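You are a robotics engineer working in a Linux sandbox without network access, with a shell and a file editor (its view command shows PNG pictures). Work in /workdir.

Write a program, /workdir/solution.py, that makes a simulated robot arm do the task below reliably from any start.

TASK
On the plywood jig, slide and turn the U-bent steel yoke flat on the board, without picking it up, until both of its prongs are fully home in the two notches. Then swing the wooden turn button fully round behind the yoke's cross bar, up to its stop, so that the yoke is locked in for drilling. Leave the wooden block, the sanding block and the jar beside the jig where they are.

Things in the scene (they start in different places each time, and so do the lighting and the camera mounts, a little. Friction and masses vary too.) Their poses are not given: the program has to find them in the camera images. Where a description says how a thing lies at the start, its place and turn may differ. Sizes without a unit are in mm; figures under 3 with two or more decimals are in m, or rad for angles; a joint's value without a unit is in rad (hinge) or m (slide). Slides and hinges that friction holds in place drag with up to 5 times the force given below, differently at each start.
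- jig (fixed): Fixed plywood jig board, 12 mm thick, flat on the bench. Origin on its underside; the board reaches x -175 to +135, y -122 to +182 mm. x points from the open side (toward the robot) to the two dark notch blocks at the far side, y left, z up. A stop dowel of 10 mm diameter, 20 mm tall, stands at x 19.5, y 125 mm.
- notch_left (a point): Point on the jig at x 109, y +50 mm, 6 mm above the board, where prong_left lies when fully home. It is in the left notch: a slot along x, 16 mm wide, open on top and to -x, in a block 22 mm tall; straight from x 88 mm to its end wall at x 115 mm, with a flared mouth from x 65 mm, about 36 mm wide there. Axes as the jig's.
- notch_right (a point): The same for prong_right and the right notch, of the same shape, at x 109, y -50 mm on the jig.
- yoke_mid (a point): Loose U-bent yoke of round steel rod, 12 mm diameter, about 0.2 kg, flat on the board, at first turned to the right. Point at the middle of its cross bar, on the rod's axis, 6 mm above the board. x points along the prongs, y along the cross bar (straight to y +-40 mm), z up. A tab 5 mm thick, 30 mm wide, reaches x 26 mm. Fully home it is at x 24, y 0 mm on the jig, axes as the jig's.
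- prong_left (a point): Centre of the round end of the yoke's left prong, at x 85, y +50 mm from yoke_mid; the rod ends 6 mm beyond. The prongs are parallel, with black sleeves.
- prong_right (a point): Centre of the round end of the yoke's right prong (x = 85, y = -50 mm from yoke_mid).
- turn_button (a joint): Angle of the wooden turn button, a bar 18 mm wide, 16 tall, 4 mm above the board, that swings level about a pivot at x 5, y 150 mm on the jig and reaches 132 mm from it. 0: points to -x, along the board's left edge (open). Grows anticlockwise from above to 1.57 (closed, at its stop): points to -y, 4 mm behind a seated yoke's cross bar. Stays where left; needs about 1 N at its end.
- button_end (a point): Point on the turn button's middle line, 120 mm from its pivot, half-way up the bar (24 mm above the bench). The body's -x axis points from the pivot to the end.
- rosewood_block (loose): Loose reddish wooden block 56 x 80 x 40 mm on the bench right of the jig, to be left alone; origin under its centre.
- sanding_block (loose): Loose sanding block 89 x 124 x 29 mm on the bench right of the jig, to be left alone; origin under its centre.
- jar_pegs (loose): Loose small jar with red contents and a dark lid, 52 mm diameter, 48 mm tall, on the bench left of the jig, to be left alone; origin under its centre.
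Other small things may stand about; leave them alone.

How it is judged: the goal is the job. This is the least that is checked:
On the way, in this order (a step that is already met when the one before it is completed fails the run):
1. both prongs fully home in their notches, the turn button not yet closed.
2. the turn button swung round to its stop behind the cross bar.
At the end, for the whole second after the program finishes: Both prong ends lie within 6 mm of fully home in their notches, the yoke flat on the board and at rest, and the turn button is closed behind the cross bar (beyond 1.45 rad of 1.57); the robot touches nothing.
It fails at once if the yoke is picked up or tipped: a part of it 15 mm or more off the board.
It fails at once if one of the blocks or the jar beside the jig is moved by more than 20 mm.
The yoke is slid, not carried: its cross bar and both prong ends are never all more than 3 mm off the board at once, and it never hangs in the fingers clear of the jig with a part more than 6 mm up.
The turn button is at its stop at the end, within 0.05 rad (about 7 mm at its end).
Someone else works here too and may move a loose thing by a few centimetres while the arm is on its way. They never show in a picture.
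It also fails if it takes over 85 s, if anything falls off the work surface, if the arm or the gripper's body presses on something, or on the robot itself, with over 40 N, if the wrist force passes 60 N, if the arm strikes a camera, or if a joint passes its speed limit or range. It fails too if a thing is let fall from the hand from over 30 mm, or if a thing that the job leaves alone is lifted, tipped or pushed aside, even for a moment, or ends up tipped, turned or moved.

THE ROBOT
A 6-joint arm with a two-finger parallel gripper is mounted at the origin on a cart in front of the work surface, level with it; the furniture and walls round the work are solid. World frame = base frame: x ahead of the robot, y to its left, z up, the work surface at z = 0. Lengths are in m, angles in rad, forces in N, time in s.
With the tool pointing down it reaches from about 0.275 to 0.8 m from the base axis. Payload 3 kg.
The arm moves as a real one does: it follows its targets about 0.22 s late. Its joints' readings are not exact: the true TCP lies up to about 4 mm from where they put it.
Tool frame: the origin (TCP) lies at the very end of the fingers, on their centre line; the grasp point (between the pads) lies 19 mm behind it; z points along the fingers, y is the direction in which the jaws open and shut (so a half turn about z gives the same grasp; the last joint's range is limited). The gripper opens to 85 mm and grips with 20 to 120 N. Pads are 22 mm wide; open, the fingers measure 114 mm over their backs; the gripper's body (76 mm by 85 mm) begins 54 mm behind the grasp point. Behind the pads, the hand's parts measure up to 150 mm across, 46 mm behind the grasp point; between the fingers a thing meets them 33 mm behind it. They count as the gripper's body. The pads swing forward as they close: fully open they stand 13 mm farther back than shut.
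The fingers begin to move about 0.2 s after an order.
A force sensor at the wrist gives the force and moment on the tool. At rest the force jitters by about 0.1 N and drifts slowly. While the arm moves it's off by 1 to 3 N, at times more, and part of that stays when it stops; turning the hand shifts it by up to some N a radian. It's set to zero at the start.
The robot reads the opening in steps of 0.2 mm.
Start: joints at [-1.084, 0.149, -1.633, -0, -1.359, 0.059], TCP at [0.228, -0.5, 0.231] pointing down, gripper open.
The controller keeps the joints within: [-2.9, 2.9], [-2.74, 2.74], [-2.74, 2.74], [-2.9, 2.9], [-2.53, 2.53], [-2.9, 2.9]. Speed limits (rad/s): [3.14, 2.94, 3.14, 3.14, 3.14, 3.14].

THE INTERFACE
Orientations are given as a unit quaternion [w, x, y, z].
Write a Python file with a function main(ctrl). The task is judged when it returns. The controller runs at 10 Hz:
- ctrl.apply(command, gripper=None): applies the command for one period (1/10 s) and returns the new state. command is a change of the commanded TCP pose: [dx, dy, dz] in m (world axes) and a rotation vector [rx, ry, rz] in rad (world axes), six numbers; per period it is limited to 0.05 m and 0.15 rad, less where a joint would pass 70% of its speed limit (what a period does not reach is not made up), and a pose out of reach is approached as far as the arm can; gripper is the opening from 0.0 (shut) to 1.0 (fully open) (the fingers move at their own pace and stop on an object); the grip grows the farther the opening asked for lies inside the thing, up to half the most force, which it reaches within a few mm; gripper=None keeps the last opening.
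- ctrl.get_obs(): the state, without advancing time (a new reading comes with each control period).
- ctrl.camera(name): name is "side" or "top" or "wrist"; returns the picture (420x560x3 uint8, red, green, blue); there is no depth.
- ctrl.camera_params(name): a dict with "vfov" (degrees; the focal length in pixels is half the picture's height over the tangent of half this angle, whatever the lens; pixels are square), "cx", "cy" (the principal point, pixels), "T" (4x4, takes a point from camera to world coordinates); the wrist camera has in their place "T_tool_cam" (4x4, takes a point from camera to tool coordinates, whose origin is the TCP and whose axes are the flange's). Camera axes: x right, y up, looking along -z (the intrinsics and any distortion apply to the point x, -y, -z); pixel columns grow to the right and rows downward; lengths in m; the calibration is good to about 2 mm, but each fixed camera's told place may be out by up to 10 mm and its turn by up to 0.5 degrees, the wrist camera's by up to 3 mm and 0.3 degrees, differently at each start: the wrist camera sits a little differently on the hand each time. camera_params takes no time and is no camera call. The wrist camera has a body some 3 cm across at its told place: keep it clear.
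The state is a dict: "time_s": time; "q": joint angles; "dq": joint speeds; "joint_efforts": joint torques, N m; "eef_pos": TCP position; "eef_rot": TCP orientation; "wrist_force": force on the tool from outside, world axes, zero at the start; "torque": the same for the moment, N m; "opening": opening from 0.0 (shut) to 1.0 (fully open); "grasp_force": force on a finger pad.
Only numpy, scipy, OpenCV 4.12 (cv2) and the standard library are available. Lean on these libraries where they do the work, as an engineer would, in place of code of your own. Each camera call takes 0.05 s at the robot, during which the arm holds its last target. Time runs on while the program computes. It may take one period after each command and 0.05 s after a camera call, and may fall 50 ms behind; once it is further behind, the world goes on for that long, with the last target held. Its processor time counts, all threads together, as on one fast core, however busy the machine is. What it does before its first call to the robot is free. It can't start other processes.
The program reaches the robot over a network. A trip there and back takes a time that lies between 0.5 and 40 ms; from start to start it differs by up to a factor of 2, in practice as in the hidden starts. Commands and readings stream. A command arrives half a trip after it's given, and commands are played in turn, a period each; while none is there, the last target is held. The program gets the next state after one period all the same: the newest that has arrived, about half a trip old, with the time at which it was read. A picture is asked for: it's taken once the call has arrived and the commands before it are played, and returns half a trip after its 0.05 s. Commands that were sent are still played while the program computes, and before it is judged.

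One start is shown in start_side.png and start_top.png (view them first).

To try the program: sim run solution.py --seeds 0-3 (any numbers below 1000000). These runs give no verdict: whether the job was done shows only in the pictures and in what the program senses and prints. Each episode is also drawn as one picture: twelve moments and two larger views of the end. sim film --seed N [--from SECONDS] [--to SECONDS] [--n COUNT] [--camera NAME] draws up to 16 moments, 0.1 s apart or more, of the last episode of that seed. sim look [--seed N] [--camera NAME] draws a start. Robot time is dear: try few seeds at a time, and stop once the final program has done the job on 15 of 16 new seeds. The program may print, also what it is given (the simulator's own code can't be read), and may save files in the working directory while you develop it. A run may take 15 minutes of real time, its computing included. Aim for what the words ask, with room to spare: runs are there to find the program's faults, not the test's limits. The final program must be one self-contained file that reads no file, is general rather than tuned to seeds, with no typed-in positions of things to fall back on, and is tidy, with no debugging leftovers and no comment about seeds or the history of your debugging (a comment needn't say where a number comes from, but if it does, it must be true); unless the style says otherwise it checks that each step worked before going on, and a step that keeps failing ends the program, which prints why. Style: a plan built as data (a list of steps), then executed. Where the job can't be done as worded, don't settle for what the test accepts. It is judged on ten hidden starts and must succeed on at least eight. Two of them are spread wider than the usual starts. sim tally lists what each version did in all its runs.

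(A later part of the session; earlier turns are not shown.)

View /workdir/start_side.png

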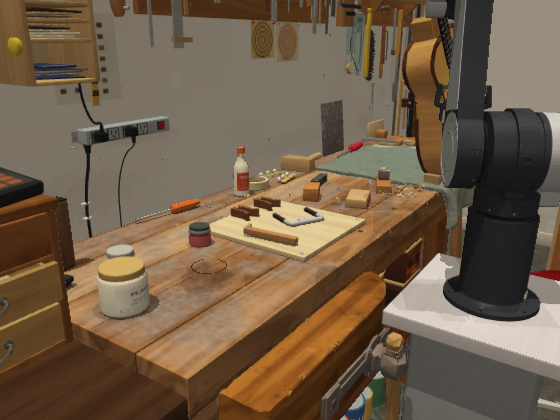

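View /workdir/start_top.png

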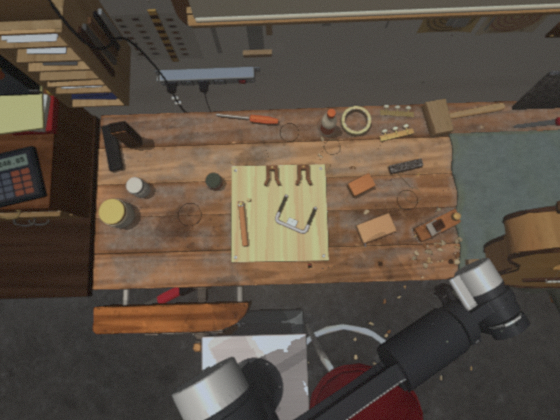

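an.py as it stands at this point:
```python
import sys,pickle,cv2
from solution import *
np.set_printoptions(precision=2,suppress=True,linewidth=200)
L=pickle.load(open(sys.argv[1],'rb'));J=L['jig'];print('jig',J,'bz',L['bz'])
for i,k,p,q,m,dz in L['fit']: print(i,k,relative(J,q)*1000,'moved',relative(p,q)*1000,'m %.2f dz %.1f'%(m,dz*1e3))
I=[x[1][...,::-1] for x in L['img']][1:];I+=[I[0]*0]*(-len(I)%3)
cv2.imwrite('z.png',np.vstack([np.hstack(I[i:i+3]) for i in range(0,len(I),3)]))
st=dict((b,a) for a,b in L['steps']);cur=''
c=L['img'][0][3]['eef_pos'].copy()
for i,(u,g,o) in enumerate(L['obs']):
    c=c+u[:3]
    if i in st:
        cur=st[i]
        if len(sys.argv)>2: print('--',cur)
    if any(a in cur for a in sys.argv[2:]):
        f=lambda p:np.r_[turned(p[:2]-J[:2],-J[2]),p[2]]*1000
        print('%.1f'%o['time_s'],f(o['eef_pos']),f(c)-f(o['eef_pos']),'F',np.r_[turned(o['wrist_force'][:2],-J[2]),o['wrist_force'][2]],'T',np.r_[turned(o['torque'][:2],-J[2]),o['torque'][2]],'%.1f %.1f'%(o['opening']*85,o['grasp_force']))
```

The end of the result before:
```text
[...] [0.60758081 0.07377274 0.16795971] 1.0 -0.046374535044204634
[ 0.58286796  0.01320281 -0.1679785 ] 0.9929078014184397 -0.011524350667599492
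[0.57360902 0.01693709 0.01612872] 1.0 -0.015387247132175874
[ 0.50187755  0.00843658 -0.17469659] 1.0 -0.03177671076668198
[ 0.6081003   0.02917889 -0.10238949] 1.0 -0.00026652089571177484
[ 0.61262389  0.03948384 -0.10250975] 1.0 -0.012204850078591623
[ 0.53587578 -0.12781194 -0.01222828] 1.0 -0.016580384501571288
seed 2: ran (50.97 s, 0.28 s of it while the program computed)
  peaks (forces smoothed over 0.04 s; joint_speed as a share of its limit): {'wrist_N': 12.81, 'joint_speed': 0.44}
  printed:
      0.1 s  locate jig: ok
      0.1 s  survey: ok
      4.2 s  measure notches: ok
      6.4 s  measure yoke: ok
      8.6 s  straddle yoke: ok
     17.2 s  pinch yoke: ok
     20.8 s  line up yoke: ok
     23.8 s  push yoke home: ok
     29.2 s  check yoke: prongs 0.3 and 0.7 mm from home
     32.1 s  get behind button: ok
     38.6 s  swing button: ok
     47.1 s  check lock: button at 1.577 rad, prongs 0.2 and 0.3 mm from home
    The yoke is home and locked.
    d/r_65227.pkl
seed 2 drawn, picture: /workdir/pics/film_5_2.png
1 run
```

```bash
cd /workdir; python3 an.py d/r_65227.pkl straddle pinch line push behind swing | cut -c1-130 | awk 'NR<16 || NR>72'
```

View /workdir/z.png

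View /workdir/pics/film_5_2.png

```text
jig [ 0.57  0.01 -0.16] bz 0.011192019586293383
0 jig [ 7.89  2.82 -7.57] moved [ -2.34   0.6  -10.94] m 0.99 dz -11.6
1 jig [ 0.85 -1.18 -0.42] moved [-7.01 -4.05  7.15] m 1.00 dz 1.7
1 btn [  5.92 148.69  69.74] moved [-0.   -0.13 -4.84] m 1.00 dz 0.0
1 yoke [ -74.31    5.25 -825.77] moved [ 0.23  0.82 12.41] m 1.00 dz 0.0
2 jig [0. 0. 0.] moved [-0.85  1.18  0.42] m 0.97 dz 0.9
3 yoke [ -76.62    6.5  -824.56] moved [-0.84 -0.19 13.2 ] m 1.00 dz 0.0
4 yoke [ -76.89    6.72 -823.08] moved [-0.34 -0.05  1.48] m 1.00 dz -0.0
5 yoke [ -76.96    6.91 -824.36] moved [-0.19  0.08 -1.29] m 1.00 dz 0.3
6 yoke [ -76.38    6.21 -822.69] moved [ 0.91 -0.05  1.67] m 1.00 dz -0.3
7 yoke [-47.23  -0.4   -0.97] moved [ 0.38 -0.4  -0.97] m 1.00 dz -0.3
8 jig [ 0.09 -0.04 -2.85] moved [ 0.09 -0.04 -2.85] m 0.98 dz 0.7
8 yoke [24.57 -0.31  0.66] moved [ 0.48 -0.2   3.51] m 0.93 dz 0.0
9 jig [-2.87  0.89 -0.24] moved [-2.87  0.89 -0.24] m 1.00 dz 1.5
9 btn [   2.59  150.9  1573.44] moved [-0.   -0.42 -1.32] m 0.74 dz 0.0
14.1 [-69.67  -1.17   9.58] [-0.17  0.32 -1.38] F [ 0.04  0.15 -0.11] T [-0.    0.01  0.  ] 56.1 0.0
14.2 [-69.66  -1.2    9.22] [-0.18  0.35 -1.37] F [0.06 0.18 0.04] T [-0.   -0.01  0.01] 56.1 0.0
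14.3 [-69.67  -1.18   8.87] [-0.17  0.34 -1.37] F [ 0.03  0.22 -0.14] T [ 0.01 -0.01  0.  ] 56.1 0.0
14.4 [-69.65  -1.18   8.54] [-0.19  0.34 -1.39] F [ 0.09  0.15 -0.08] T [0.01 0.   0.01] 56.1 0.0
14.5 [-69.68  -1.18   8.18] [-0.16  0.33 -1.38] F [-0.14  0.12  0.12] T [-0. -0. -0.] 56.1 0.0
14.6 [-69.77  -0.93   7.79] [-0.07  0.08 -1.34] F [-0.3   0.54  0.06] T [-0.    0.01 -0.01] 56.1 0.0
14.7 [-69.8   -0.86   7.45] [-0.03  0.02 -1.35] F [-0.75 -0.03  3.7 ] T [-0.14  0.09 -0.02] 56.1 1.8
14.8 [-69.78  -0.85   7.43] [-0.06  0.01  0.02] F [-1.03 -0.12  8.14] T [-0.25  0.03 -0.03] 56.1 4.1
14.9 [-69.78  -0.86   7.42] [-0.55 -0.06  1.18] F [-1.08 -0.1   8.07] T [-0.26  0.03 -0.02] 56.1 4.1
15.0 [-69.77  -0.85   7.43] [-1.85 -0.27  4.17] F [-1.06 -0.13  8.27] T [-0.26  0.03 -0.04] 56.1 4.1
15.1 [-69.8   -0.86   7.41] [-3.41 -0.51  7.9 ] F [-0.09  0.31  9.98] T [-0.2  -0.18 -0.01] 56.1 5.0
15.2 [-70.69  -1.1    7.67] [-3.8  -0.46 10.63] F [ 0.02  0.87 -0.21] T [ 0.02 -0.03  0.01] 56.1 0.0
15.3 [-73.63  -1.89  10.24] [-1.35  0.26  9.21] F [-0.66  0.35  0.27] T [-0.    0.02  0.  ] 56.1 0.0
15.4 [-74.34  -1.83  14.76] [-0.65  0.2   4.69] F [-0.41  0.32  0.48] T [-0.   -0.01  0.01] 56.1 0.0
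15.5 [-74.27  -1.35  17.92] [-0.71 -0.28  1.53] F [-0.39 -0.08  0.69] T [ 0.01 -0.01 -0.01] 56.1 0.0
15.6 [-74.55  -1.32  19.14] [-0.44 -0.32  0.31] F [-0.31  0.26  0.12] T [-0.01 -0.01 -0.  ] 56.1 0.0
15.7 [-74.8   -1.39  19.49] [-0.19 -0.25 -0.04] F [-0.07  0.31  0.08] T [-0.   -0.01  0.  ] 56.1 0.0
15.8 [-74.92  -1.42  19.64] [ 0.05 -0.18 -0.36] F [-0.2   0.25  0.06] T [-0.   -0.01 -0.01] 56.1 0.0
15.9 [-74.98  -1.43  19.69] [ 0.46 -0.1  -0.9 ] F [-0.15  0.28 -0.12] T [-0.01  0.   -0.01] 56.1 0.0
16.0 [-74.95  -1.43  19.72] [ 0.97  0.01 -1.7 ] F [-0.18  0.27 -0.11] T [0.   0.01 0.  ] 56.1 0.0
16.1 [-74.96  -1.42  19.71] [ 1.67  0.14 -2.66] F [-0.32  0.27 -0.01] T [-0. -0.  0.] 56.1 0.0
16.2 [-74.94  -1.44  19.72] [ 2.4   0.31 -3.75] F [-0.21  0.17 -0.06] T [-0.01 -0.    0.01] 56.1 0.0
16.3 [-75.04  -1.45  19.54] [ 3.25  0.48 -4.63] F [0.05 0.29 0.25] T [-0.   -0.01  0.  ] 56.1 0.0
16.4 [-76.13  -1.75  17.38] [ 5.03  0.92 -3.45] F [-0.36 -0.33  0.3 ] T [-0.01  0.02  0.  ] 56.1 0.0
16.5 [-75.05  -1.46  15.48] [ 4.49  0.74 -2.31] F [ 0.03 -0.31  0.  ] T [-0. -0.  0.] 56.1 0.0
16.6 [-73.    -0.89  14.58] [ 2.79  0.25 -1.91] F [-0.08  0.05  0.04] T [-0.   -0.02 -0.01] 56.1 0.0
16.7 [-71.84  -0.56  13.87] [ 1.75 -0.06 -1.37] F [-0.48  0.05 -0.31] T [-0.   -0.02  0.  ] 56.1 0.0
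16.8 [-71.16  -0.38  13.31] [ 1.06 -0.24 -0.81] F [-0.4  -0.28 -0.16] T [ 0.    0.01 -0.01] 56.1 0.0
16.9 [-70.73  -0.28  13.08] [ 0.64 -0.34 -0.58] F [-0.26 -0.21  0.14] T [-0.01 -0.    0.  ] 56.1 0.0
17.0 [-70.46  -0.21  13.03] [ 0.37 -0.4  -0.53] F [-0.22 -0.02 -0.18] T [ 0.01  0.   -0.01] 56.1 0.0
17.1 [-70.31  -0.16  13.03] [ 0.22 -0.46 -0.53] F [-0.26  0.21 -0.01] T [ 0.01  0.01 -0.01] 56.1 0.0
17.2 [-70.27  -0.12  13.02] [ 0.18 -0.5  -0.52] F [-0.4  -0.11 -0.13] T [-0.   -0.   -0.01] 56.1 0.0
-- pinch yoke
17.4 [-70.22  -0.11  13.  ] [ 0.13 -0.5  -0.5 ] F [-0.34  0.18 -0.03] T [ 0.01  0.   -0.01] 56.1 0.0
17.5 [-70.19  -0.13  13.  ] [ 0.1  -0.49 -0.5 ] F [-0.21 -0.04 -0.16] T [ 0.01 -0.01 -0.  ] 56.1 0.0
17.6 [-70.18  -0.11  13.  ] [ 0.09 -0.5  -0.5 ] F [-0.21  0.02 -0.01] T [ 0.01 -0.01 -0.01] 56.1 0.0
17.7 [-70.15  -0.16  13.02] [ 0.06 -0.46 -0.52] F [-0.42 -0.04 -0.16] T [0.01 0.01 0.  ] 56.1 0.0
17.8 [-70.02  -0.47  13.07] [-0.07 -0.15 -0.57] F [-0.05  0.15 -0.  ] T [-0.02 -0.01 -0.02] 56.1 0.0
17.9 [-70.04  -0.49  13.06] [-0.05 -0.13 -0.56] F [-0.24  0.06 -0.07] T [-0.01  0.01 -0.01] 56.1 0.0
18.0 [-70.02  -0.48  13.07] [-0.07 -0.14 -0.57] F [-0.25 -0.   -0.18] T [ 0.   -0.   -0.02] 53.1 0.0
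18.1 [-70.02  -0.47  13.07] [-0.07 -0.14 -0.57] F [-0.27  0.09 -0.08] T [-0.   -0.01  0.  ] 50.1 0.0
18.2 [-70.01  -0.46  13.07] [-0.08 -0.15 -0.57] F [-0.01  0.06  0.02] T [-0.01 -0.   -0.01] 47.1 0.0
18.3 [-70.03  -0.49  13.06] [-0.06 -0.13 -0.56] F [-0.04  0.14  0.15] T [ 0. -0.  0.] 44.1 0.0
18.4 [-70.05  -0.48  13.05] [-0.04 -0.14 -0.55] F [-0.19  0.04  0.14] T [-0.01  0.    0.  ] 41.1 0.0
18.5 [-70.03  -0.49  13.07] [-0.06 -0.13 -0.57] F [-0.08  0.1   0.07] T [-0.01  0.   -0.  ] 38.1 0.0
18.6 [-70.04  -0.48  13.06] [-0.05 -0.14 -0.56] F [-0.2   0.11 -0.07] T [-0.01  0.    0.  ] 35.1 0.0
18.7 [-70.01  -0.47  13.08] [-0.08 -0.15 -0.58] F [-0.21  0.18 -0.01] T [-0.  0. -0.] 33.7 0.0
18.8 [-69.92  -0.96  13.07] [-0.17  0.35 -0.57] F [-0.35  0.35 -0.  ] T [-0.01  0.    0.  ] 33.5 0.0
18.9 [-69.89  -1.16  13.06] [-0.2   0.54 -0.56] F [-0.56  1.04  0.45] T [0.14 0.07 0.01] 33.3 0.4
19.0 [-69.89  -1.18  13.06] [-0.2   0.56 -0.56] F [-0.85  1.18  0.83] T [ 0.15  0.12 -0.  ] 33.3 0.5
19.1 [-69.87  -1.18  13.09] [-0.23  0.57 -0.59] F [-0.99  1.08  0.95] T [ 0.15  0.14 -0.  ] 33.0 0.5
19.2 [-69.87  -1.18  13.08] [-0.22  0.56 -0.58] F [-1.04  1.13  0.98] T [ 0.16  0.14 -0.  ] 32.8 0.5
19.3 [-69.9   -1.19  13.05] [-0.19  0.57 -0.55] F [-1.    1.03  1.1 ] T [ 0.16  0.15 -0.  ] 32.8 0.5
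19.4 [-69.87  -1.17  13.08] [-0.22  0.55 -0.58] F [-0.97  1.13  0.99] T [0.17 0.14 0.  ] 32.6 0.5
19.5 [-69.89  -1.17  13.07] [-0.2   0.56 -0.57] F [-0.88  1.11  1.04] T [0.17 0.14 0.02] 32.3 0.5
19.6 [-69.87  -1.18  13.08] [-0.22  0.56 -0.58] F [-1.    1.15  0.96] T [0.16 0.15 0.  ] 32.3 0.5
19.7 [-69.86  -1.18  13.09] [-0.23  0.56 -0.59] F [-0.93  1.13  1.08] T [0.14 0.14 0.01] 32.1 0.5
19.8 [-69.89  -1.18  13.07] [-0.2   0.56 -0.57] F [-0.96  1.05  1.23] T [0.16 0.15 0.01] 31.9 0.5
19.9 [-69.89  -1.19  13.07] [-0.21  0.57 -0.57] F [-0.97  0.94  1.02] T [0.14 0.13 0.01] 31.9 0.6
20.0 [-69.86  -1.17  13.1 ] [-0.23  0.55 -0.6 ] F [-1.06  0.96  2.04] T [0.11 0.15 0.01] 31.6 2.7
20.1 [-69.87  -1.19  13.09] [-0.22  0.57 -0.59] F [-1.21  0.65  3.  ] T [0.07 0.18 0.01] 31.6 4.9
20.2 [-69.88  -1.22  13.09] [-0.21  0.6  -0.59] F [-1.37  0.46  3.96] T [0.04 0.21 0.02] 31.4 7.3
20.3 [-69.87  -1.18  13.1 ] [-0.22  0.57 -0.6 ] F [-1.58  0.2   5.11] T [0.02 0.25 0.01] 31.4 9.7
20.4 [-69.87  -1.19  13.1 ] [-0.22  0.57 -0.6 ] F [-1.65  0.29  5.06] T [-0.    0.24  0.02] 31.4 9.7
20.5 [-69.88  -1.18  13.1 ] [-0.21  0.57 -0.6 ] F [-1.6   0.36  4.98] T [-0.    0.24  0.02] 31.4 9.7
20.6 [-69.87  -1.19  13.11] [-0.22  0.57 -0.61] F [-1.49  0.33  5.06] T [-0.    0.24  0.01] 31.4 9.7
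20.7 [-69.85  -1.17  13.12] [-0.24  0.55 -0.62] F [-1.53  0.27  4.91] T [0.   0.25 0.02] 31.4 9.7
20.8 [-69.86  -1.18  13.11] [-0.23  0.56 -0.61] F [-1.61  0.29  4.98] T [0.01 0.26 0.02] 31.4 9.7
-- line up yoke
20.9 [-69.85  -1.2   13.11] [-0.12  0.58 -0.61] F [-1.64  0.29  4.9 ] T [0.   0.24 0.02] 31.4 9.7
21.0 [-69.88  -1.19  13.1 ] [ 0.26  0.58 -0.56] F [-1.64  0.49  5.1 ] T [-0.01  0.26 -0.03] 31.4 9.7
21.1 [-69.68  -1.14  13.2 ] [ 0.64  0.53 -0.61] F [-0.44  0.18 -2.08] T [ 0.02  0.02 -0.01] 31.4 9.5
21.2 [-69.4   -1.07  13.14] [ 1.16  0.47 -0.6 ] F [-1.79  0.23  1.62] T [-0.06  0.21 -0.03] 31.4 9.8
21.3 [-68.62  -0.85  13.15] [ 1.39  0.26 -0.6 ] F [-0.9   0.01  0.83] T [-0.02  0.16 -0.02] 31.4 9.7
21.4 [-67.8   -0.63  13.14] [ 1.77  0.06 -0.6 ] F [-1.14 -0.14  1.17] T [ 0.01  0.19 -0.01] 31.4 9.8
21.5 [-66.63  -0.89  13.13] [ 1.99  0.33 -0.59] F [-1.29  0.13  1.17] T [ 0.06  0.23 -0.02] 31.4 9.8
21.6 [-65.24  -0.97  13.15] [ 2.13  0.43 -0.62] F [-1.78  0.05  1.46] T [ 0.02  0.23 -0.02] 31.4 9.8
21.7 [-63.69  -0.91  13.14] [ 2.25  0.39 -0.61] F [-1.42  0.12  2.12] T [ 0.02  0.24 -0.01] 31.4 9.8
21.8 [-61.92  -0.83  13.15] [ 2.26  0.33 -0.61] F [-0.5  -0.55  1.27] T [ 0.03  0.26 -0.01] 31.4 9.8
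21.9 [-59.97  -0.71  13.16] [ 2.17  0.23 -0.63] F [-1.13 -0.69  2.05] T [ 0.02  0.28 -0.03] 31.4 9.8
22.0 [-57.98  -0.64  13.15] [ 2.1   0.18 -0.6 ] F [-1.04  0.07  1.77] T [ 0.06  0.22 -0.02] 31.4 9.8
22.1 [-56.35  -0.66  13.17] [ 2.41  0.22 -0.62] F [-1.48 -0.06  2.52] T [ 0.05  0.25 -0.01] 31.4 9.8
22.2 [-54.44  -0.66  13.2 ] [ 2.45  0.25 -0.63] F [-0.95 -0.57  1.01] T [ 0.05  0.25 -0.01] 31.4 9.8
22.3 [-52.52  -0.66  13.19] [ 2.45  0.27 -0.63] F [-0.81  0.36  1.81] T [0.05 0.26 0.  ] 31.4 9.8
22.4 [-50.59  -0.65  13.19] [ 2.39  0.28 -0.63] F [-1.96 -0.13  1.35] T [ 0.03  0.25 -0.02] 31.4 9.8
22.5 [-48.66  -0.63  13.2 ] [ 2.24  0.28 -0.64] F [-1.15 -0.11  1.43] T [ 0.05  0.24 -0.01] 31.4 9.8
22.6 [-46.8   -0.61  13.2 ] [ 2.05  0.28 -0.63] F [-0.91  0.04  2.31] T [ 0.05  0.24 -0.01] 31.4 9.8
22.7 [-45.02  -0.61  13.2 ] [ 1.8   0.3  -0.62] F [-1.38 -0.16  1.81] T [ 0.05  0.24 -0.  ] 31.4 9.8
22.8 [-43.31  -0.63  13.2 ] [ 1.47  0.32 -0.62] F [-1.48  0.54  1.4 ] T [ 0.06  0.25 -0.01] 31.4 9.8
22.9 [-41.74  -0.59  13.2 ] [ 1.11  0.3  -0.62] F [-1.27  0.23  1.25] T [ 0.06  0.26 -0.01] 31.4 9.8
23.0 [-40.33  -0.57  13.2 ] [ 0.7   0.3  -0.63] F [-1.73  0.31  1.11] T [ 0.06  0.25 -0.02] 31.4 9.8
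23.1 [-39.08  -0.57  13.19] [ 0.26  0.3  -0.62] F [-1.4   0.04  2.51] T [ 0.07  0.25 -0.01] 31.4 9.8
23.2 [-38.36  -0.62  13.2 ] [ 0.11  0.36 -0.62] F [-0.49  0.36  0.87] T [ 0.1   0.11 -0.02] 31.4 9.8
23.3 [-38.03  -0.69  13.18] [ 0.14  0.43 -0.61] F [-0.43  0.53  1.36] T [ 0.09  0.1  -0.03] 31.4 9.8
23.4 [-37.75  -0.7   13.18] [-0.02  0.45 -0.61] F [-0.64  0.41  1.57] T [ 0.08  0.12 -0.02] 31.4 9.8
23.5 [-37.54  -0.73  13.17] [-0.23  0.48 -0.6 ] F [-0.64  0.54  1.43] T [ 0.09  0.11 -0.03] 31.4 9.8
23.6 [-37.46  -0.73  13.18] [-0.31  0.47 -0.6 ] F [-0.53  0.49  1.17] T [ 0.09  0.09 -0.03] 31.4 9.8
23.7 [-37.44  -0.75  13.17] [-0.33  0.5  -0.6 ] F [-0.39  0.6   1.16] T [ 0.08  0.05 -0.03] 31.4 9.8
23.8 [-37.42  -0.76  13.2 ] [-0.36  0.51 -0.63] F [-0.32  0.37  1.05] T [ 0.09  0.02 -0.04] 31.4 9.8
-- push yoke home
24.0 [-37.45  -0.76  13.17] [ 0.34  0.51 -0.6 ] F [-0.35  0.49  0.77] T [ 0.08 -0.   -0.04] 31.4 9.8
24.1 [-37.42  -0.77  13.17] [ 2.23  0.5  -0.61] F [-0.86  0.82  1.47] T [ 0.14  0.19 -0.  ] 31.4 9.8
24.2 [-36.94  -0.82  13.17] [ 4.81  0.55 -0.6 ] F [-1.56  0.03  2.21] T [0.02 0.29 0.  ] 31.4 9.8
24.3 [-35.1   -0.82  13.17] [ 6.98  0.54 -0.6 ] F [-1.49  0.04  1.15] T [0.01 0.25 0.01] 31.4 9.7
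24.4 [-32.25  -0.8   13.19] [ 8.78  0.51 -0.62] F [-1.6  -0.08  0.64] T [0.02 0.24 0.  ] 31.4 9.7
24.5 [-28.56  -0.81  13.19] [10.08  0.5  -0.63] F [-1.34 -0.59  0.55] T [0.01 0.22 0.01] 31.4 9.7
24.6 [-24.21  -0.83  13.21] [10.72  0.5  -0.66] F [-0.95 -0.02  0.35] T [ 0.01  0.22 -0.01] 31.4 9.7
24.7 [-19.63  -0.55  13.17] [10.8   0.22 -0.64] F [-1.78 -0.5   1.32] T [-0.01  0.31  0.01] 31.4 9.8
24.8 [-14.83  -0.45  13.17] [ 9.99  0.1  -0.64] F [-2.    0.54  1.85] T [0.01 0.31 0.01] 31.4 9.8
24.9 [-10.27  -0.44  13.18] [ 8.5   0.09 -0.64] F [-2.09  0.61  2.33] T [0.01 0.35 0.01] 31.4 9.9
25.0 [-6.32 -0.47 13.14] [ 6.47  0.11 -0.59] F [-2.25  0.68  3.04] T [0.01 0.39 0.01] 31.4 9.9
25.1 [-3.15 -0.51 13.16] [ 3.96  0.14 -0.59] F [-2.39  0.48  4.26] T [ 0.02  0.42 -0.  ] 31.4 10.0
25.2 [-1.04 -0.49 13.15] [ 2.01  0.13 -0.58] F [-2.56  0.29  4.85] T [-0.    0.49  0.01] 31.4 10.0
25.3 [ 0.13 -0.51 13.15] [ 1.31  0.14 -0.54] F [-2.83  0.05  4.52] T [0.01 0.48 0.  ] 31.4 10.0
25.4 [ 0.77 -0.51 13.15] [ 1.43  0.15 -0.5 ] F [-2.64  0.16  4.62] T [0.01 0.46 0.  ] 31.4 10.0
25.5 [ 1.36 -0.5  13.16] [ 1.88  0.13 -0.47] F [-2.66  0.03  4.55] T [-0.    0.43  0.  ] 31.4 9.9
25.6 [ 2.13 -0.52 13.16] [ 2.42  0.16 -0.44] F [-2.51  0.17  3.98] T [-0.01  0.42  0.  ] 31.4 9.9
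25.7 [ 3.12 -0.49 13.17] [ 2.96  0.13 -0.41] F [-2.37 -0.02  3.61] T [ 0.    0.39 -0.  ] 31.4 9.9
25.8 [ 4.35 -0.5  13.18] [ 3.46  0.14 -0.4 ] F [-2.22  0.02  2.99] T [ 0.    0.36 -0.  ] 31.4 9.9
25.9 [ 5.84 -0.53 13.2 ] [ 3.86  0.17 -0.4 ] F [-1.4   0.05  2.23] T [0.   0.33 0.01] 31.4 9.8
26.0 [ 7.46 -0.53 13.19] [ 4.23  0.17 -0.38] F [-1.72  0.15  2.05] T [-0.   0.3  0. ] 31.4 9.8
26.1 [ 9.28 -0.53 13.21] [ 4.48  0.16 -0.4 ] F [-1.75 -0.21  1.34] T [ 0.    0.27 -0.  ] 31.4 9.8
26.2 [11.21 -0.52 13.21] [ 4.64  0.16 -0.39] F [-1.73  0.16  0.69] T [ 0.02  0.24 -0.  ] 31.4 9.7
26.3 [13.23 -0.54 13.22] [ 4.69  0.18 -0.41] F [-1.74  0.09  0.45] T [-0.    0.21 -0.01] 31.4 9.7
26.4 [15.31 -0.52 13.23] [ 4.61  0.16 -0.44] F [-1.1   0.15  0.01] T [-0.01  0.2   0.  ] 31.4 9.7
26.5 [17.33 -0.51 13.23] [ 4.48  0.15 -0.46] F [-0.92 -0.07 -0.23] T [-0.01  0.17  0.  ] 31.4 9.7
26.6 [19.32 -0.53 13.21] [ 4.22  0.17 -0.46] F [-0.85 -0.04 -0.15] T [ 0.    0.16 -0.01] 31.4 9.7
26.7 [21.25 -0.5  13.25] [ 3.83  0.14 -0.51] F [-1.38 -0.19 -0.58] T [ 0.01  0.15 -0.01] 31.4 9.6
26.8 [22.99 -0.52 13.22] [ 3.39  0.16 -0.51] F [-1.03 -0.07  0.13] T [ 0.01  0.15 -0.  ] 31.4 9.6
26.9 [24.55 -0.5  13.22] [ 2.88  0.14 -0.52] F [-1.5  -0.05 -0.46] T [-0.    0.16 -0.  ] 31.4 9.7
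27.0 [25.93 -0.49 13.26] [ 2.26  0.13 -0.58] F [-1.1   0.01 -0.57] T [0.   0.16 0.  ] 31.4 9.7
27.1 [27.03 -0.49 13.24] [ 1.63  0.12 -0.58] F [-1.2   0.23 -0.24] T [-0.01  0.18  0.  ] 31.4 9.7
27.2 [27.85 -0.5  13.21] [ 0.96  0.14 -0.56] F [-0.76 -0.02  0.  ] T [-0.    0.22 -0.  ] 31.4 9.7
27.3 [28.39 -0.48 13.21] [ 0.82  0.12 -0.57] F [-1.42  0.04  0.65] T [ 0.    0.23 -0.  ] 31.4 9.7
27.4 [28.78 -0.52 13.22] [ 0.83  0.15 -0.6 ] F [-1.64 -0.01  0.72] T [-0.    0.23  0.01] 31.4 9.7
27.5 [29.17 -0.51 13.22] [ 0.84  0.14 -0.6 ] F [-1.42 -0.19  0.88] T [ 0.    0.24 -0.  ] 31.4 9.7
27.6 [29.59 -0.5  13.22] [ 0.82  0.14 -0.61] F [-1.43 -0.18  1.05] T [0.   0.25 0.  ] 31.4 9.7
27.7 [30.   -0.51 13.23] [ 0.82  0.15 -0.62] F [-1.51  0.2   1.59] T [0.   0.26 0.02] 31.4 9.8
27.8 [30.4  -0.48 13.21] [ 0.81  0.12 -0.6 ] F [-1.77  0.01  1.65] T [-0.    0.29  0.01] 31.4 9.8
27.9 [30.8  -0.48 13.22] [ 0.81  0.12 -0.61] F [-1.71  0.11  1.76] T [0.   0.31 0.01] 31.4 9.8
28.0 [31.18 -0.5  13.18] [ 0.83  0.14 -0.57] F [-1.65  0.12  2.17] T [-0.    0.31  0.  ] 31.4 9.8
28.1 [31.61 -0.5  13.21] [ 0.8   0.13 -0.58] F [-1.84  0.16  2.29] T [0.01 0.32 0.  ] 31.4 9.8
28.2 [32.   -0.49 13.21] [ 0.81  0.13 -0.58] F [-1.5   0.07  2.73] T [0.01 0.34 0.01] 31.4 9.8
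28.3 [32.4  -0.47 13.21] [ 0.81  0.11 -0.56] F [-1.94 -0.14  2.82] T [-0.01  0.35  0.  ] 31.4 9.8
< truncated lines 160-172 >
...[-0.   -0.01  0.01] 85.0 0.0
32.5 [ 75.14 -40.47 120.58] [-1.34  1.86 -0.77] F [-0.63  0.02 -0.13] T [-0.01 -0.    0.  ] 76.2 0.0
32.6 [ 75.14 -40.47 120.59] [-2.82  3.6  -1.02] F [-0.52 -0.09 -0.  ] T [-0.    0.01 -0.01] 62.3 0.0
32.7 [ 75.14 -40.48 120.59] [-4.88  6.03 -1.36] F [-0.53  0.19  0.06] T [ 0.   -0.01 -0.  ] 47.6 0.0
32.8 [ 74.68 -40.53 120.17] [-7.05  9.17 -1.37] F [0.22 0.33 0.06] T [ 0.01 -0.02  0.  ] 32.1 0.0
32.9 [ 71.44 -39.94 117.74] [-6.98 12.31  0.54] F [-1.18 -0.57 -0.92] T [-0.02 -0.01 -0.01] 16.2 0.0
33.0 [ 68.14 -37.49 116.93] [-7.4  14.19  0.75] F [ 0.08 -0.11 -0.09] T [ 0.   -0.01  0.01] 1.2 0.0
33.1 [ 65.53 -33.97 116.62] [-9.   15.62  0.38] F [-0.36 -0.03 -0.69] T [-0.01 -0.01 -0.01] 0.0 0.0
33.2 [ 62.06 -29.85 116.11] [-10.22  17.     0.12] F [ 1.13 -0.11 -1.17] T [-0.01  0.    0.  ] 0.0 0.0
33.3 [ 58.1  -25.09 115.48] [-11.39  18.26  -0.08] F [-0.17  0.09 -1.42] T [-0.01 -0.02 -0.01] 0.0 0.0
33.4 [ 53.64 -19.8  114.73] [-12.48  19.47  -0.24] F [-0.21  0.28 -0.16] T [-0.01 -0.01  0.01] 0.0 0.0
33.5 [ 48.75 -13.93 113.96] [-13.52  20.55  -0.44] F [-0.08 -0.21  1.08] T [ 0.01 -0.01 -0.  ] 0.0 0.0
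33.6 [ 43.45  -7.56 113.13] [-14.49  21.54  -0.63] F [ 0.1  -0.04 -0.04] T [ 0.   -0.    0.01] 0.0 0.0
33.7 [ 37.74  -0.73 112.23] [-15.34  22.4   -0.79] F [-0.15 -0.64  0.27] T [ 0. -0.  0.] 0.0 0.0
33.8 [ 31.67   6.51 111.25] [-16.09  23.17  -0.93] F [-0.43 -0.3   0.15] T [-0.    0.   -0.01] 0.0 0.0
33.9 [ 25.32  14.16 110.24] [-16.78  23.76  -1.07] F [-1.12 -0.97 -0.66] T [ 0.   -0.01  0.01] 0.0 0.0
34.0 [ 18.69  22.08 109.19] [-17.35  24.29  -1.19] F [-0.31 -0.41  0.24] T [ 0.   -0.01  0.  ] 0.0 0.0
34.1 [ 11.85  30.31 108.12] [-17.82  24.64  -1.31] F [0.52 1.34 1.63] T [ 0.01 -0.01  0.  ] 0.0 0.0
34.2 [  4.8   38.74 106.98] [-18.16  24.88  -1.37] F [0.44 0.51 0.19] T [-0.01  0.    0.  ] 0.0 0.0
34.3 [ -2.37  47.33 105.86] [-18.41  24.98  -1.46] F [1.05 0.1  0.89] T [0.01 0.01 0.01] 0.0 0.0
34.4 [ -9.65  56.03 104.69] [-18.52  24.95  -1.5 ] F [-0.99  0.47  0.71] T [ 0.   -0.    0.01] 0.0 0.0
34.5 [-16.96  64.77 103.53] [-18.52  24.79  -1.53] F [ 0.07  0.83 -0.29] T [-0.  0. -0.] 0.0 0.0
34.6 [-24.26  73.48 102.38] [-18.43  24.52  -1.55] F [-0.44  0.11 -0.11] T [ 0.01 -0.01  0.  ] 0.0 0.0
34.7 [-31.53  82.15 101.19] [-18.19  24.1   -1.51] F [-0.02 -0.78 -0.94] T [0.   0.01 0.01] 0.0 0.0
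34.8 [-38.68  90.7  100.07] [-17.86  23.55  -1.5 ] F [0.83 0.01 0.68] T [ 0.02 -0.   -0.  ] 0.0 0.0
34.9 [-45.69  99.06  98.94] [-17.42  22.89  -1.44] F [-0.8   0.45 -0.26] T [ 0.02 -0.    0.02] 0.0 0.0
35.0 [-52.5  107.18  97.89] [-16.87  22.12  -1.41] F [-0.97  0.3  -0.82] T [-0.   -0.01 -0.  ] 0.0 0.0
35.1 [-59.07 115.01  96.85] [-16.23  21.23  -1.33] F [-0.24 -0.6  -1.  ] T [0.01 0.01 0.  ] 0.0 0.0
35.2 [-65.38 122.5   95.82] [-15.47  20.26  -1.21] F [ 0.58 -0.4  -0.35] T [ 0.   -0.    0.01] 0.0 0.0
35.3 [-71.36 129.6   94.87] [-14.62  19.17  -1.09] F [ 0.3  -0.64  0.39] T [ 0.02 -0.02  0.  ] 0.0 0.0
35.4 [-76.99 136.3   93.98] [-13.69  17.97  -0.97] F [-1.25  1.74  1.12] T [0.01 0.   0.01] 0.0 0.0
35.5 [-82.22 142.49  93.11] [-12.66  16.72  -0.78] F [-0.75 -0.11 -0.32] T [-0.    0.01 -0.01] 0.0 0.0
35.6 [-87.02 148.2   92.35] [-11.57  15.36  -0.63] F [-0.28 -0.03  0.32] T [ 0.   -0.01 -0.01] 0.0 0.0
35.7 [-91.35 153.35  91.66] [-10.43  13.94  -0.46] F [-0.35  0.2  -0.83] T [ 0.01 -0.01 -0.01] 0.0 0.0
35.8 [-95.2  157.91  91.07] [-9.2  12.46 -0.3 ] F [ 0.85 -0.58  0.59] T [ 0.01 -0.01 -0.  ] 0.0 0.0
35.9 [-98.52 161.88  90.53] [-7.94 10.91 -0.09] F [ 0.28  0.59 -0.33] T [-0.01 -0.02  0.01] 0.0 0.0
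36.0 [-101.34  165.2    90.07] [-6.61  9.33  0.13] F [ 0.39 -0.05  0.57] T [ 0.   -0.01 -0.  ] 0.0 0.0
36.1 [-103.6   167.84   89.68] [-5.24  7.74  0.37] F [-0.62  0.7  -0.62] T [ 0.02 -0.01  0.02] 0.0 0.0
36.2 [-105.28  169.87   89.43] [-3.86  6.05  0.57] F [ 0.48  0.05 -0.23] T [ 0.   -0.    0.01] 0.0 0.0
36.3 [-106.6   171.91   89.38] [-2.54  4.02 -1.85] F [-0.21  0.21 -0.1 ] T [ 0.01 -0.    0.01] 0.0 0.0
36.4 [-107.57  173.42   89.26] [-1.57  2.5  -8.67] F [-0.18 -0.59 -0.32] T [0.01 0.   0.01] 0.0 0.0
36.5 [-107.82  174.74   87.95] [ -1.32   1.19 -17.38] F [-0.36 -0.35  0.17] T [ 0.    0.01 -0.  ] 0.0 0.0
36.6 [-107.19  176.08   85.28] [ -1.95  -0.15 -25.85] F [ 0.12 -0.29  0.65] T [ 0.01 -0.01 -0.  ] 0.0 0.0
36.7 [-107.25  176.52   76.91] [ -1.89  -0.59 -27.5 ] F [0.16 0.02 0.28] T [0.01 0.   0.01] 0.0 0.0
36.8 [-108.12  176.11   65.17] [ -1.02  -0.19 -22.7 ] F [ 0.21  0.45 -0.1 ] T [-0.    0.01 -0.  ] 0.0 0.0
36.9 [-108.8   175.69   54.46] [ -0.34   0.24 -14.45] F [-0.13 -0.64 -0.44] T [-0.    0.01  0.01] 0.0 0.0
37.0 [-109.12  175.49   46.93] [-0.02  0.44 -6.93] F [ 0.05  0.32 -0.25] T [-0.   -0.01 -0.  ] 0.0 0.0
37.1 [-109.15  175.5    43.06] [ 0.01  0.42 -3.06] F [ 0.66 -0.08 -0.28] T [-0.02  0.01 -0.02] 0.0 0.0
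37.2 [-108.99  175.62   41.69] [-0.15  0.31 -1.69] F [-0.1  -0.28 -0.34] T [ 0.01 -0.01  0.01] 0.0 0.0
37.3 [-108.84  175.71   41.26] [-0.3   0.21 -1.25] F [0.14 0.13 0.1 ] T [0.   0.01 0.01] 0.0 0.0
37.4 [-108.82  175.73   41.01] [-0.32  0.2  -2.51] F [-0.16  0.08  0.19] T [ 0.   -0.    0.02] 0.0 0.0
37.5 [-108.82  175.75   40.51] [-0.32  0.17 -3.51] F [0.   0.04 0.21] T [ 0.    0.01 -0.01] 0.0 0.0
37.6 [-108.83  175.72   39.42] [-0.31  0.2  -3.91] F [ 0.07 -0.11  0.34] T [ 0.01  0.   -0.  ] 0.0 0.0
37.7 [-108.91  175.68   37.98] [-0.24  0.25 -3.98] F [-0.07 -0.29  0.11] T [ 0.01 -0.    0.01] 0.0 0.0
37.8 [-108.94  175.65   36.5 ] [-0.2   0.28 -4.  ] F [0.21 0.05 0.04] T [0.   0.01 0.  ] 0.0 0.0
37.9 [-108.98  175.63   34.98] [-0.16  0.29 -3.98] F [-0.29 -0.14  0.56] T [ 0.01 -0.01 -0.  ] 0.0 0.0
38.0 [-108.96  175.62   33.5 ] [-0.18  0.3  -4.  ] F [ 0.11 -0.32  0.64] T [-0.    0.    0.01] 0.0 0.0
38.1 [-108.97  175.64   32.01] [-0.17  0.28 -4.01] F [ 0.16 -0.51 -0.02] T [0.01 0.   0.  ] 0.0 0.0
38.2 [-108.98  175.65   30.52] [-0.17  0.28 -4.02] F [-0.11 -0.    0.06] T [ 0.01 -0.   -0.  ] 0.0 0.0
38.3 [-108.95  175.66   29.03] [-0.19  0.27 -4.03] F [-0.6  -0.38  0.04] T [0.01 0.01 0.01] 0.0 0.0
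38.4 [-108.96  175.65   27.52] [-0.18  0.27 -4.02] F [-0.15 -0.38  0.02] T [0.01 0.   0.01] 0.0 0.0
38.5 [-108.96  175.64   26.02] [-0.18  0.28 -4.02] F [-0.07 -0.17 -0.3 ] T [-0.  0.  0.] 0.0 0.0
38.6 [-108.97  175.64   24.52] [-0.17  0.28 -4.01] F [0.01 0.06 0.06] T [ 0.01 -0.01  0.01] 0.0 0.0
-- swing button
38.7 [-108.97  175.66   23.03] [-0.14 -0.08 -2.53] F [-0.19 -0.26  0.07] T [-0.01 -0.    0.  ] 0.0 0.0
38.8 [-109.04  175.56   21.84] [-0.01 -0.97 -1.34] F [ 0.16  0.12 -0.33] T [-0.01  0.01 -0.  ] 0.0 0.0
38.9 [-109.2   175.46   21.3 ] [ 0.27 -2.41 -0.8 ] F [-0.07 -0.01  0.15] T [-0.01 -0.01  0.01] 0.0 0.0
39.0 [-109.62  175.2    20.83] [ 0.83 -4.1  -0.33] F [-0.02  0.13  0.26] T [ 0.01 -0.01  0.  ] 0.0 0.0
39.1 [-110.39  174.65   20.07] [ 1.75 -5.71  0.43] F [ 0.21 -0.27 -0.34] T [ 0.   -0.01  0.  ] 0.0 0.0
39.2 [-111.2   173.5    19.11] [ 2.71 -6.71  1.39] F [-0.37  0.11  0.14] T [0.03 0.   0.  ] 0.0 0.0
39.3 [-111.17  170.67   18.03] [ 2.83 -5.83  2.47] F [-0.07 -0.44 -0.04] T [ 0.02  0.01 -0.  ] 0.0 0.0
39.4 [-110.55  167.69   17.94] [ 2.31 -4.39  2.56] F [-0.13  0.17 -0.04] T [-0. -0. -0.] 0.0 0.0
39.5 [-109.42  165.48   19.22] [ 1.25 -3.18  1.28] F [ 0.01 -0.27 -0.06] T [ 0.   -0.    0.01] 0.0 0.0
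39.6 [-108.59  163.83   20.25] [ 0.45 -1.87  0.26] F [-1.02  2.13 -1.02] T [0.43 0.18 0.  ] 0.0 1.1
39.7 [-108.46  162.76   20.52] [ 0.3  -1.01 -0.02] F [-1.09  2.07 -2.22] T [0.44 0.22 0.  ] -0.0 1.2
39.8 [-108.35  162.11   20.68] [ 0.13 -0.98 -0.18] F [-1.6   2.27 -1.81] T [ 0.44  0.27 -0.  ] -0.0 1.2
39.9 [-108.27  161.6    20.82] [-0.05 -1.5  -0.32] F [-2.03  2.09 -2.08] T [ 0.44  0.31 -0.  ] -0.0 1.2
40.0 [-108.28  160.93   20.88] [-0.17 -2.27 -0.38] F [-2.19  2.05 -2.05] T [ 0.43  0.33 -0.01] -0.0 1.2
40.1 [-108.3   159.92   20.91] [-0.26 -3.1  -0.41] F [-1.79  2.33 -2.41] T [ 0.44  0.32 -0.01] -0.0 1.2
40.2 [-108.37  158.58   20.95] [-0.31 -3.99 -0.45] F [-1.63  1.92 -2.46] T [0.45 0.34 0.  ] -0.0 1.2
40.3 [-108.43  156.86   20.99] [-0.32 -4.87 -0.49] F [-1.58  2.87 -2.77] T [0.43 0.31 0.  ] -0.0 1.2
40.4 [-108.51  154.77   21.03] [-0.26 -5.76 -0.53] F [-1.43  2.11 -2.49] T [0.44 0.3  0.  ] -0.0 1.2
40.5 [-108.55  152.29   21.05] [-0.14 -6.61 -0.55] F [-2.01  1.93 -2.76] T [0.43 0.27 0.  ] -0.0 1.2
40.6 [-108.53  149.43   21.06] [ 0.03 -7.41 -0.55] F [-0.81  2.02 -2.51] T [0.43 0.23 0.  ] -0.0 1.2
40.7 [-108.44  146.28   21.07] [ 0.29 -8.21 -0.57] F [-1.12  2.35 -2.17] T [0.44 0.21 0.01] -0.0 1.2
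40.8 [-108.22  142.76   21.09] [ 0.61 -8.94 -0.59] F [-1.46  2.72 -2.17] T [ 0.43  0.16 -0.  ] -0.0 1.2
40.9 [-107.86  138.96   21.13] [ 0.98 -9.62 -0.62] F [-0.02  2.9  -2.97] T [0.44 0.15 0.01] 0.0 1.2
41.0 [-107.34  134.87   21.15] [  1.42 -10.22  -0.65] F [-0.29  2.27 -1.95] T [0.45 0.12 0.02] 0.0 1.2
41.1 [-106.61  130.52   21.17] [  1.92 -10.74  -0.67] F [-0.79  2.2  -2.61] T [0.45 0.09 0.02] 0.0 1.1
41.2 [-105.68  125.98   21.21] [  2.49 -11.19  -0.71] F [-0.35  1.72 -1.35] T [0.45 0.07 0.03] 0.0 1.1
41.3 [-104.49  121.22   21.24] [  3.09 -11.52  -0.74] F [-0.39  2.13 -2.22] T [0.47 0.05 0.02] 0.0 1.1
41.4 [-103.01  116.35   21.29] [  3.69 -11.78  -0.79] F [-1.29  2.41 -1.99] T [0.49 0.05 0.03] 0.0 1.1
41.5 [-101.31  111.37   21.32] [  4.38 -11.92  -0.81] F [ 0.23  2.24 -1.8 ] T [0.49 0.05 0.02] 0.0 1.1
41.6 [-99.29 106.29  21.34] [  5.05 -11.92  -0.84] F [ 0.13  2.41 -1.83] T [0.5  0.03 0.03] 0.0 1.1
41.7 [-97.   101.21  21.38] [  5.72 -11.83  -0.88] F [ 0.27  3.37 -1.35] T [ 0.55 -0.04  0.03] 0.0 1.1
41.8 [-94.7   96.03  21.38] [  6.65 -11.5   -0.88] F [-0.06  3.22 -1.03] T [ 0.58 -0.07  0.04] 0.0 1.1
41.9 [-92.5   90.73  21.38] [  7.93 -10.89  -0.88] F [0.37 3.59 0.88] T [ 0.58 -0.05  0.02] 0.0 1.1
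42.0 [-90.34  85.41  21.4 ] [  9.45 -10.04  -0.9 ] F [-0.12  3.14  0.74] T [ 0.56 -0.02  0.04] 0.0 1.0
42.1 [-87.79  80.33  21.74] [10.78 -9.19 -1.24] F [-1.97  2.35 -2.7 ] T [0.34 0.29 0.01] 0.0 1.1
42.2 [-83.96  75.83  22.36] [10.97 -8.67 -1.86] F [-1.63  0.65 -2.22] T [ 0.13  0.5  -0.  ] -0.0 1.2
42.3 [-79.89  71.56  22.33] [11.02 -8.1  -1.83] F [-3.33 -0.72  0.14] T [-0.12  0.68 -0.03] -0.0 1.2
42.4 [-75.52  67.6   22.34] [10.83 -7.54 -1.84] F [-3.12 -1.19 -0.67] T [-0.12  0.64 -0.01] -0.0 1.2
42.5 [-71.36  63.86  22.4 ] [10.87 -6.9  -1.9 ] F [-2.27  0.39 -1.72] T [ 0.07  0.5  -0.  ] -0.0 1.2
42.6 [-67.17  60.41  22.43] [10.85 -6.25 -1.93] F [-2.   -0.38 -3.11] T [0.1  0.47 0.02] -0.0 1.1
42.7 [-62.95  57.24  22.45] [10.72 -5.57 -1.95] F [-2.91  0.35 -2.39] T [0.13 0.44 0.  ] -0.0 1.1
42.8 [-58.77  54.37  22.48] [10.51 -4.91 -1.97] F [-2.    1.04 -2.83] T [0.17 0.41 0.01] -0.0 1.1
42.9 [-54.64  51.8   22.5 ] [10.19 -4.27 -2.  ] F [-1.21  1.06 -1.97] T [0.21 0.4  0.01] 0.0 1.1
43.0 [-50.57  49.52  22.59] [ 9.73 -3.66 -2.09] F [-1.49  0.91 -2.11] T [ 0.22  0.39 -0.  ] 0.0 1.1
43.1 [-46.72  47.45  22.59] [ 9.25 -3.   -2.09] F [-2.83  1.3  -1.68] T [0.26 0.39 0.01] 0.0 1.1
43.2 [-43.03  45.7   22.65] [ 8.67 -2.45 -2.15] F [-1.7   1.79 -1.93] T [0.27 0.36 0.01] 0.0 1.1
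43.3 [-39.59  44.16  22.64] [ 8.03 -1.91 -2.14] F [-2.03  1.4  -1.87] T [0.31 0.36 0.02] 0.0 1.0
43.4 [-36.37  42.89  22.69] [ 7.29 -1.45 -2.19] F [-1.08  2.55 -2.14] T [0.3  0.36 0.02] 0.0 1.0
43.5 [-33.43  41.8   22.73] [ 6.49 -1.   -2.23] F [-2.04  1.82 -1.42] T [0.33 0.36 0.03] 0.0 1.0
43.6 [-30.66  40.96  22.69] [ 5.49 -0.67 -2.19] F [-1.86  0.06  0.3 ] T [ 0.02  0.42 -0.01] 0.0 1.1
43.7 [-27.76  40.29  22.38] [ 3.99 -0.37 -1.88] F [-2.54 -0.08  3.13] T [-0.12  0.41 -0.01] -0.0 1.1
43.8 [-25.6   39.91  21.8 ] [ 2.83 -0.25 -1.3 ] F [-1.59  0.59  2.25] T [-0.    0.39  0.01] -0.0 1.1
43.9 [-24.19  39.61  21.36] [ 2.03 -0.1  -0.86] F [-1.9   0.15  2.23] T [0.03 0.38 0.01] -0.0 1.1
44.0 [-23.14  39.34  21.15] [ 1.18  0.13 -0.65] F [-2.11 -0.41  2.22] T [0.02 0.38 0.  ] -0.0 1.1
44.1 [-22.42  39.18  21.09] [ 0.46  0.28 -0.59] F [-1.86  0.16  2.44] T [0.01 0.37 0.01] -0.0 1.1
44.2 [-22.02  39.1   21.11] [ 0.06  0.37 -0.61] F [-2.28 -0.15  2.23] T [-0.    0.37  0.01] -0.0 1.1
44.3 [-21.83  39.05  21.12] [ 0.27  0.42 -0.62] F [-2.37 -0.07  2.46] T [-0.    0.38  0.  ] -0.0 1.1
44.4 [-21.71  39.02  21.11] [ 0.55  0.44 -0.61] F [-2.54 -0.11  2.41] T [-0.02  0.38 -0.  ] -0.0 1.1
44.5 [-21.44  38.98  21.08] [ 0.68  0.48 -0.58] F [-2.4  -0.4   2.55] T [-0.07  0.39  0.  ] -0.0 1.1
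44.6 [-21.3   39.15  20.96] [ 0.94  0.31 -0.46] F [-2.55 -1.23  1.87] T [-0.2   0.42 -0.01] -0.0 1.1
44.7 [-20.96  39.18  20.91] [ 1.01  0.28 -0.4 ] F [-2.53 -1.32  2.12] T [-0.27  0.42 -0.02] -0.0 1.2
44.8 [-20.56  39.14  20.91] [ 1.    0.32 -0.41] F [-2.72 -1.7   1.86] T [-0.34  0.42 -0.  ] -0.0 1.2
44.9 [-20.15  39.14  20.92] [ 0.99  0.32 -0.42] F [-2.84 -2.21  1.63] T [-0.4   0.45 -0.03] -0.0 1.2
45.0 [-19.74  39.14  20.92] [ 0.98  0.32 -0.42] F [-2.85 -2.68  1.32] T [-0.47  0.45 -0.03] -0.0 1.2
45.1 [-19.36  39.17  20.89] [ 1.01  0.29 -0.39] F [-2.75 -2.33  1.03] T [-0.48  0.47 -0.01] -0.0 1.2
45.2 [-18.95  39.18  20.9 ] [ 0.99  0.28 -0.4 ] F [-2.9  -2.54  0.88] T [-0.49  0.46 -0.02] -0.0 1.2
45.3 [-18.54  39.21  20.9 ] [ 0.98  0.26 -0.4 ] F [-2.89 -2.61  0.39] T [-0.53  0.48 -0.02] -0.0 1.2
45.4 [-18.11  39.2   20.91] [ 0.95  0.26 -0.4 ] F [-2.93 -2.4   0.21] T [-0.49  0.47 -0.02] -0.0 1.2
45.5 [-17.71  39.25  20.93] [ 0.95  0.21 -0.43] F [-2.77 -2.69 -0.32] T [-0.53  0.47 -0.03] -0.0 1.2
45.6 [-17.31  39.27  20.93] [ 0.95  0.19 -0.43] F [-2.67 -3.01 -0.3 ] T [-0.54  0.47 -0.02] -0.0 1.2
45.7 [-16.9   39.28  20.93] [ 0.94  0.18 -0.43] F [-2.59 -2.98 -0.33] T [-0.56  0.47 -0.02] -0.0 1.2
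45.8 [-16.46  39.28  20.97] [ 0.9   0.18 -0.47] F [-2.77 -2.61 -0.66] T [-0.53  0.46 -0.03] -0.0 1.2
45.9 [-16.04  39.33  20.99] [ 0.88  0.13 -0.48] F [-2.8  -2.91 -0.87] T [-0.51  0.47 -0.01] -0.0 1.2
46.0 [-15.64  39.3   20.98] [ 0.88  0.16 -0.48] F [-2.48 -2.85 -0.92] T [-0.52  0.47 -0.02] -0.0 1.2
46.1 [-15.28  39.3   20.98] [ 0.92  0.16 -0.48] F [-3.35 -3.04 -0.81] T [-0.55  0.62 -0.01] -0.0 1.6
46.2 [-15.18  39.25  20.92] [ 1.22  0.21 -0.42] F [-4.57 -2.36  0.16] T [-0.46  0.87 -0.01] -0.0 2.4
46.3 [-15.1   39.24  20.87] [ 1.54  0.22 -0.37] F [-6.23 -2.22  1.03] T [-0.42  1.14  0.01] -0.0 3.1
46.4 [-15.04  39.21  20.84] [ 1.88  0.26 -0.33] F [-7.8  -1.9   2.34] T [-0.37  1.4   0.01] -0.0 3.8
46.5 [-14.95  39.19  20.79] [-0.09  0.27 -0.29] F [-9.19 -1.76  3.29] T [-0.34  1.66  0.01] -0.0 4.5
46.6 [-14.97  39.2   20.78] [-0.87  0.16 -0.28] F [-8.91 -1.81  3.47] T [-0.34  1.61  0.02] -0.0 4.5
46.7 [-14.98  39.17  20.76] [-3.05 -0.07 -0.25] F [-8.87 -2.01  3.58] T [-0.37  1.6   0.01] -0.0 4.4
46.8 [-14.96  39.19  20.79] [-6.07 -0.46 -0.29] F [-8.71 -2.82  3.59] T [-0.51  1.55  0.  ] -0.0 4.3
46.9 [-15.76  38.91  20.26] [-8.25 -0.55  0.24] F [ 0.25 -0.38  0.13] T [-0.02 -0.02  0.01] -0.0 0.0
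47.0 [-18.4   38.08  19.67] [-7.8   0.01  0.83] F [ 0.88  0.33 -0.05] T [ 0.01 -0.01  0.  ] 0.0 0.0
47.1 [-21.86  36.97  19.98] [-5.14  1.02  0.52] F [-0.45  0.33 -0.84] T [-0.01 -0.   -0.  ] 0.0 0.0
-- check lock
```

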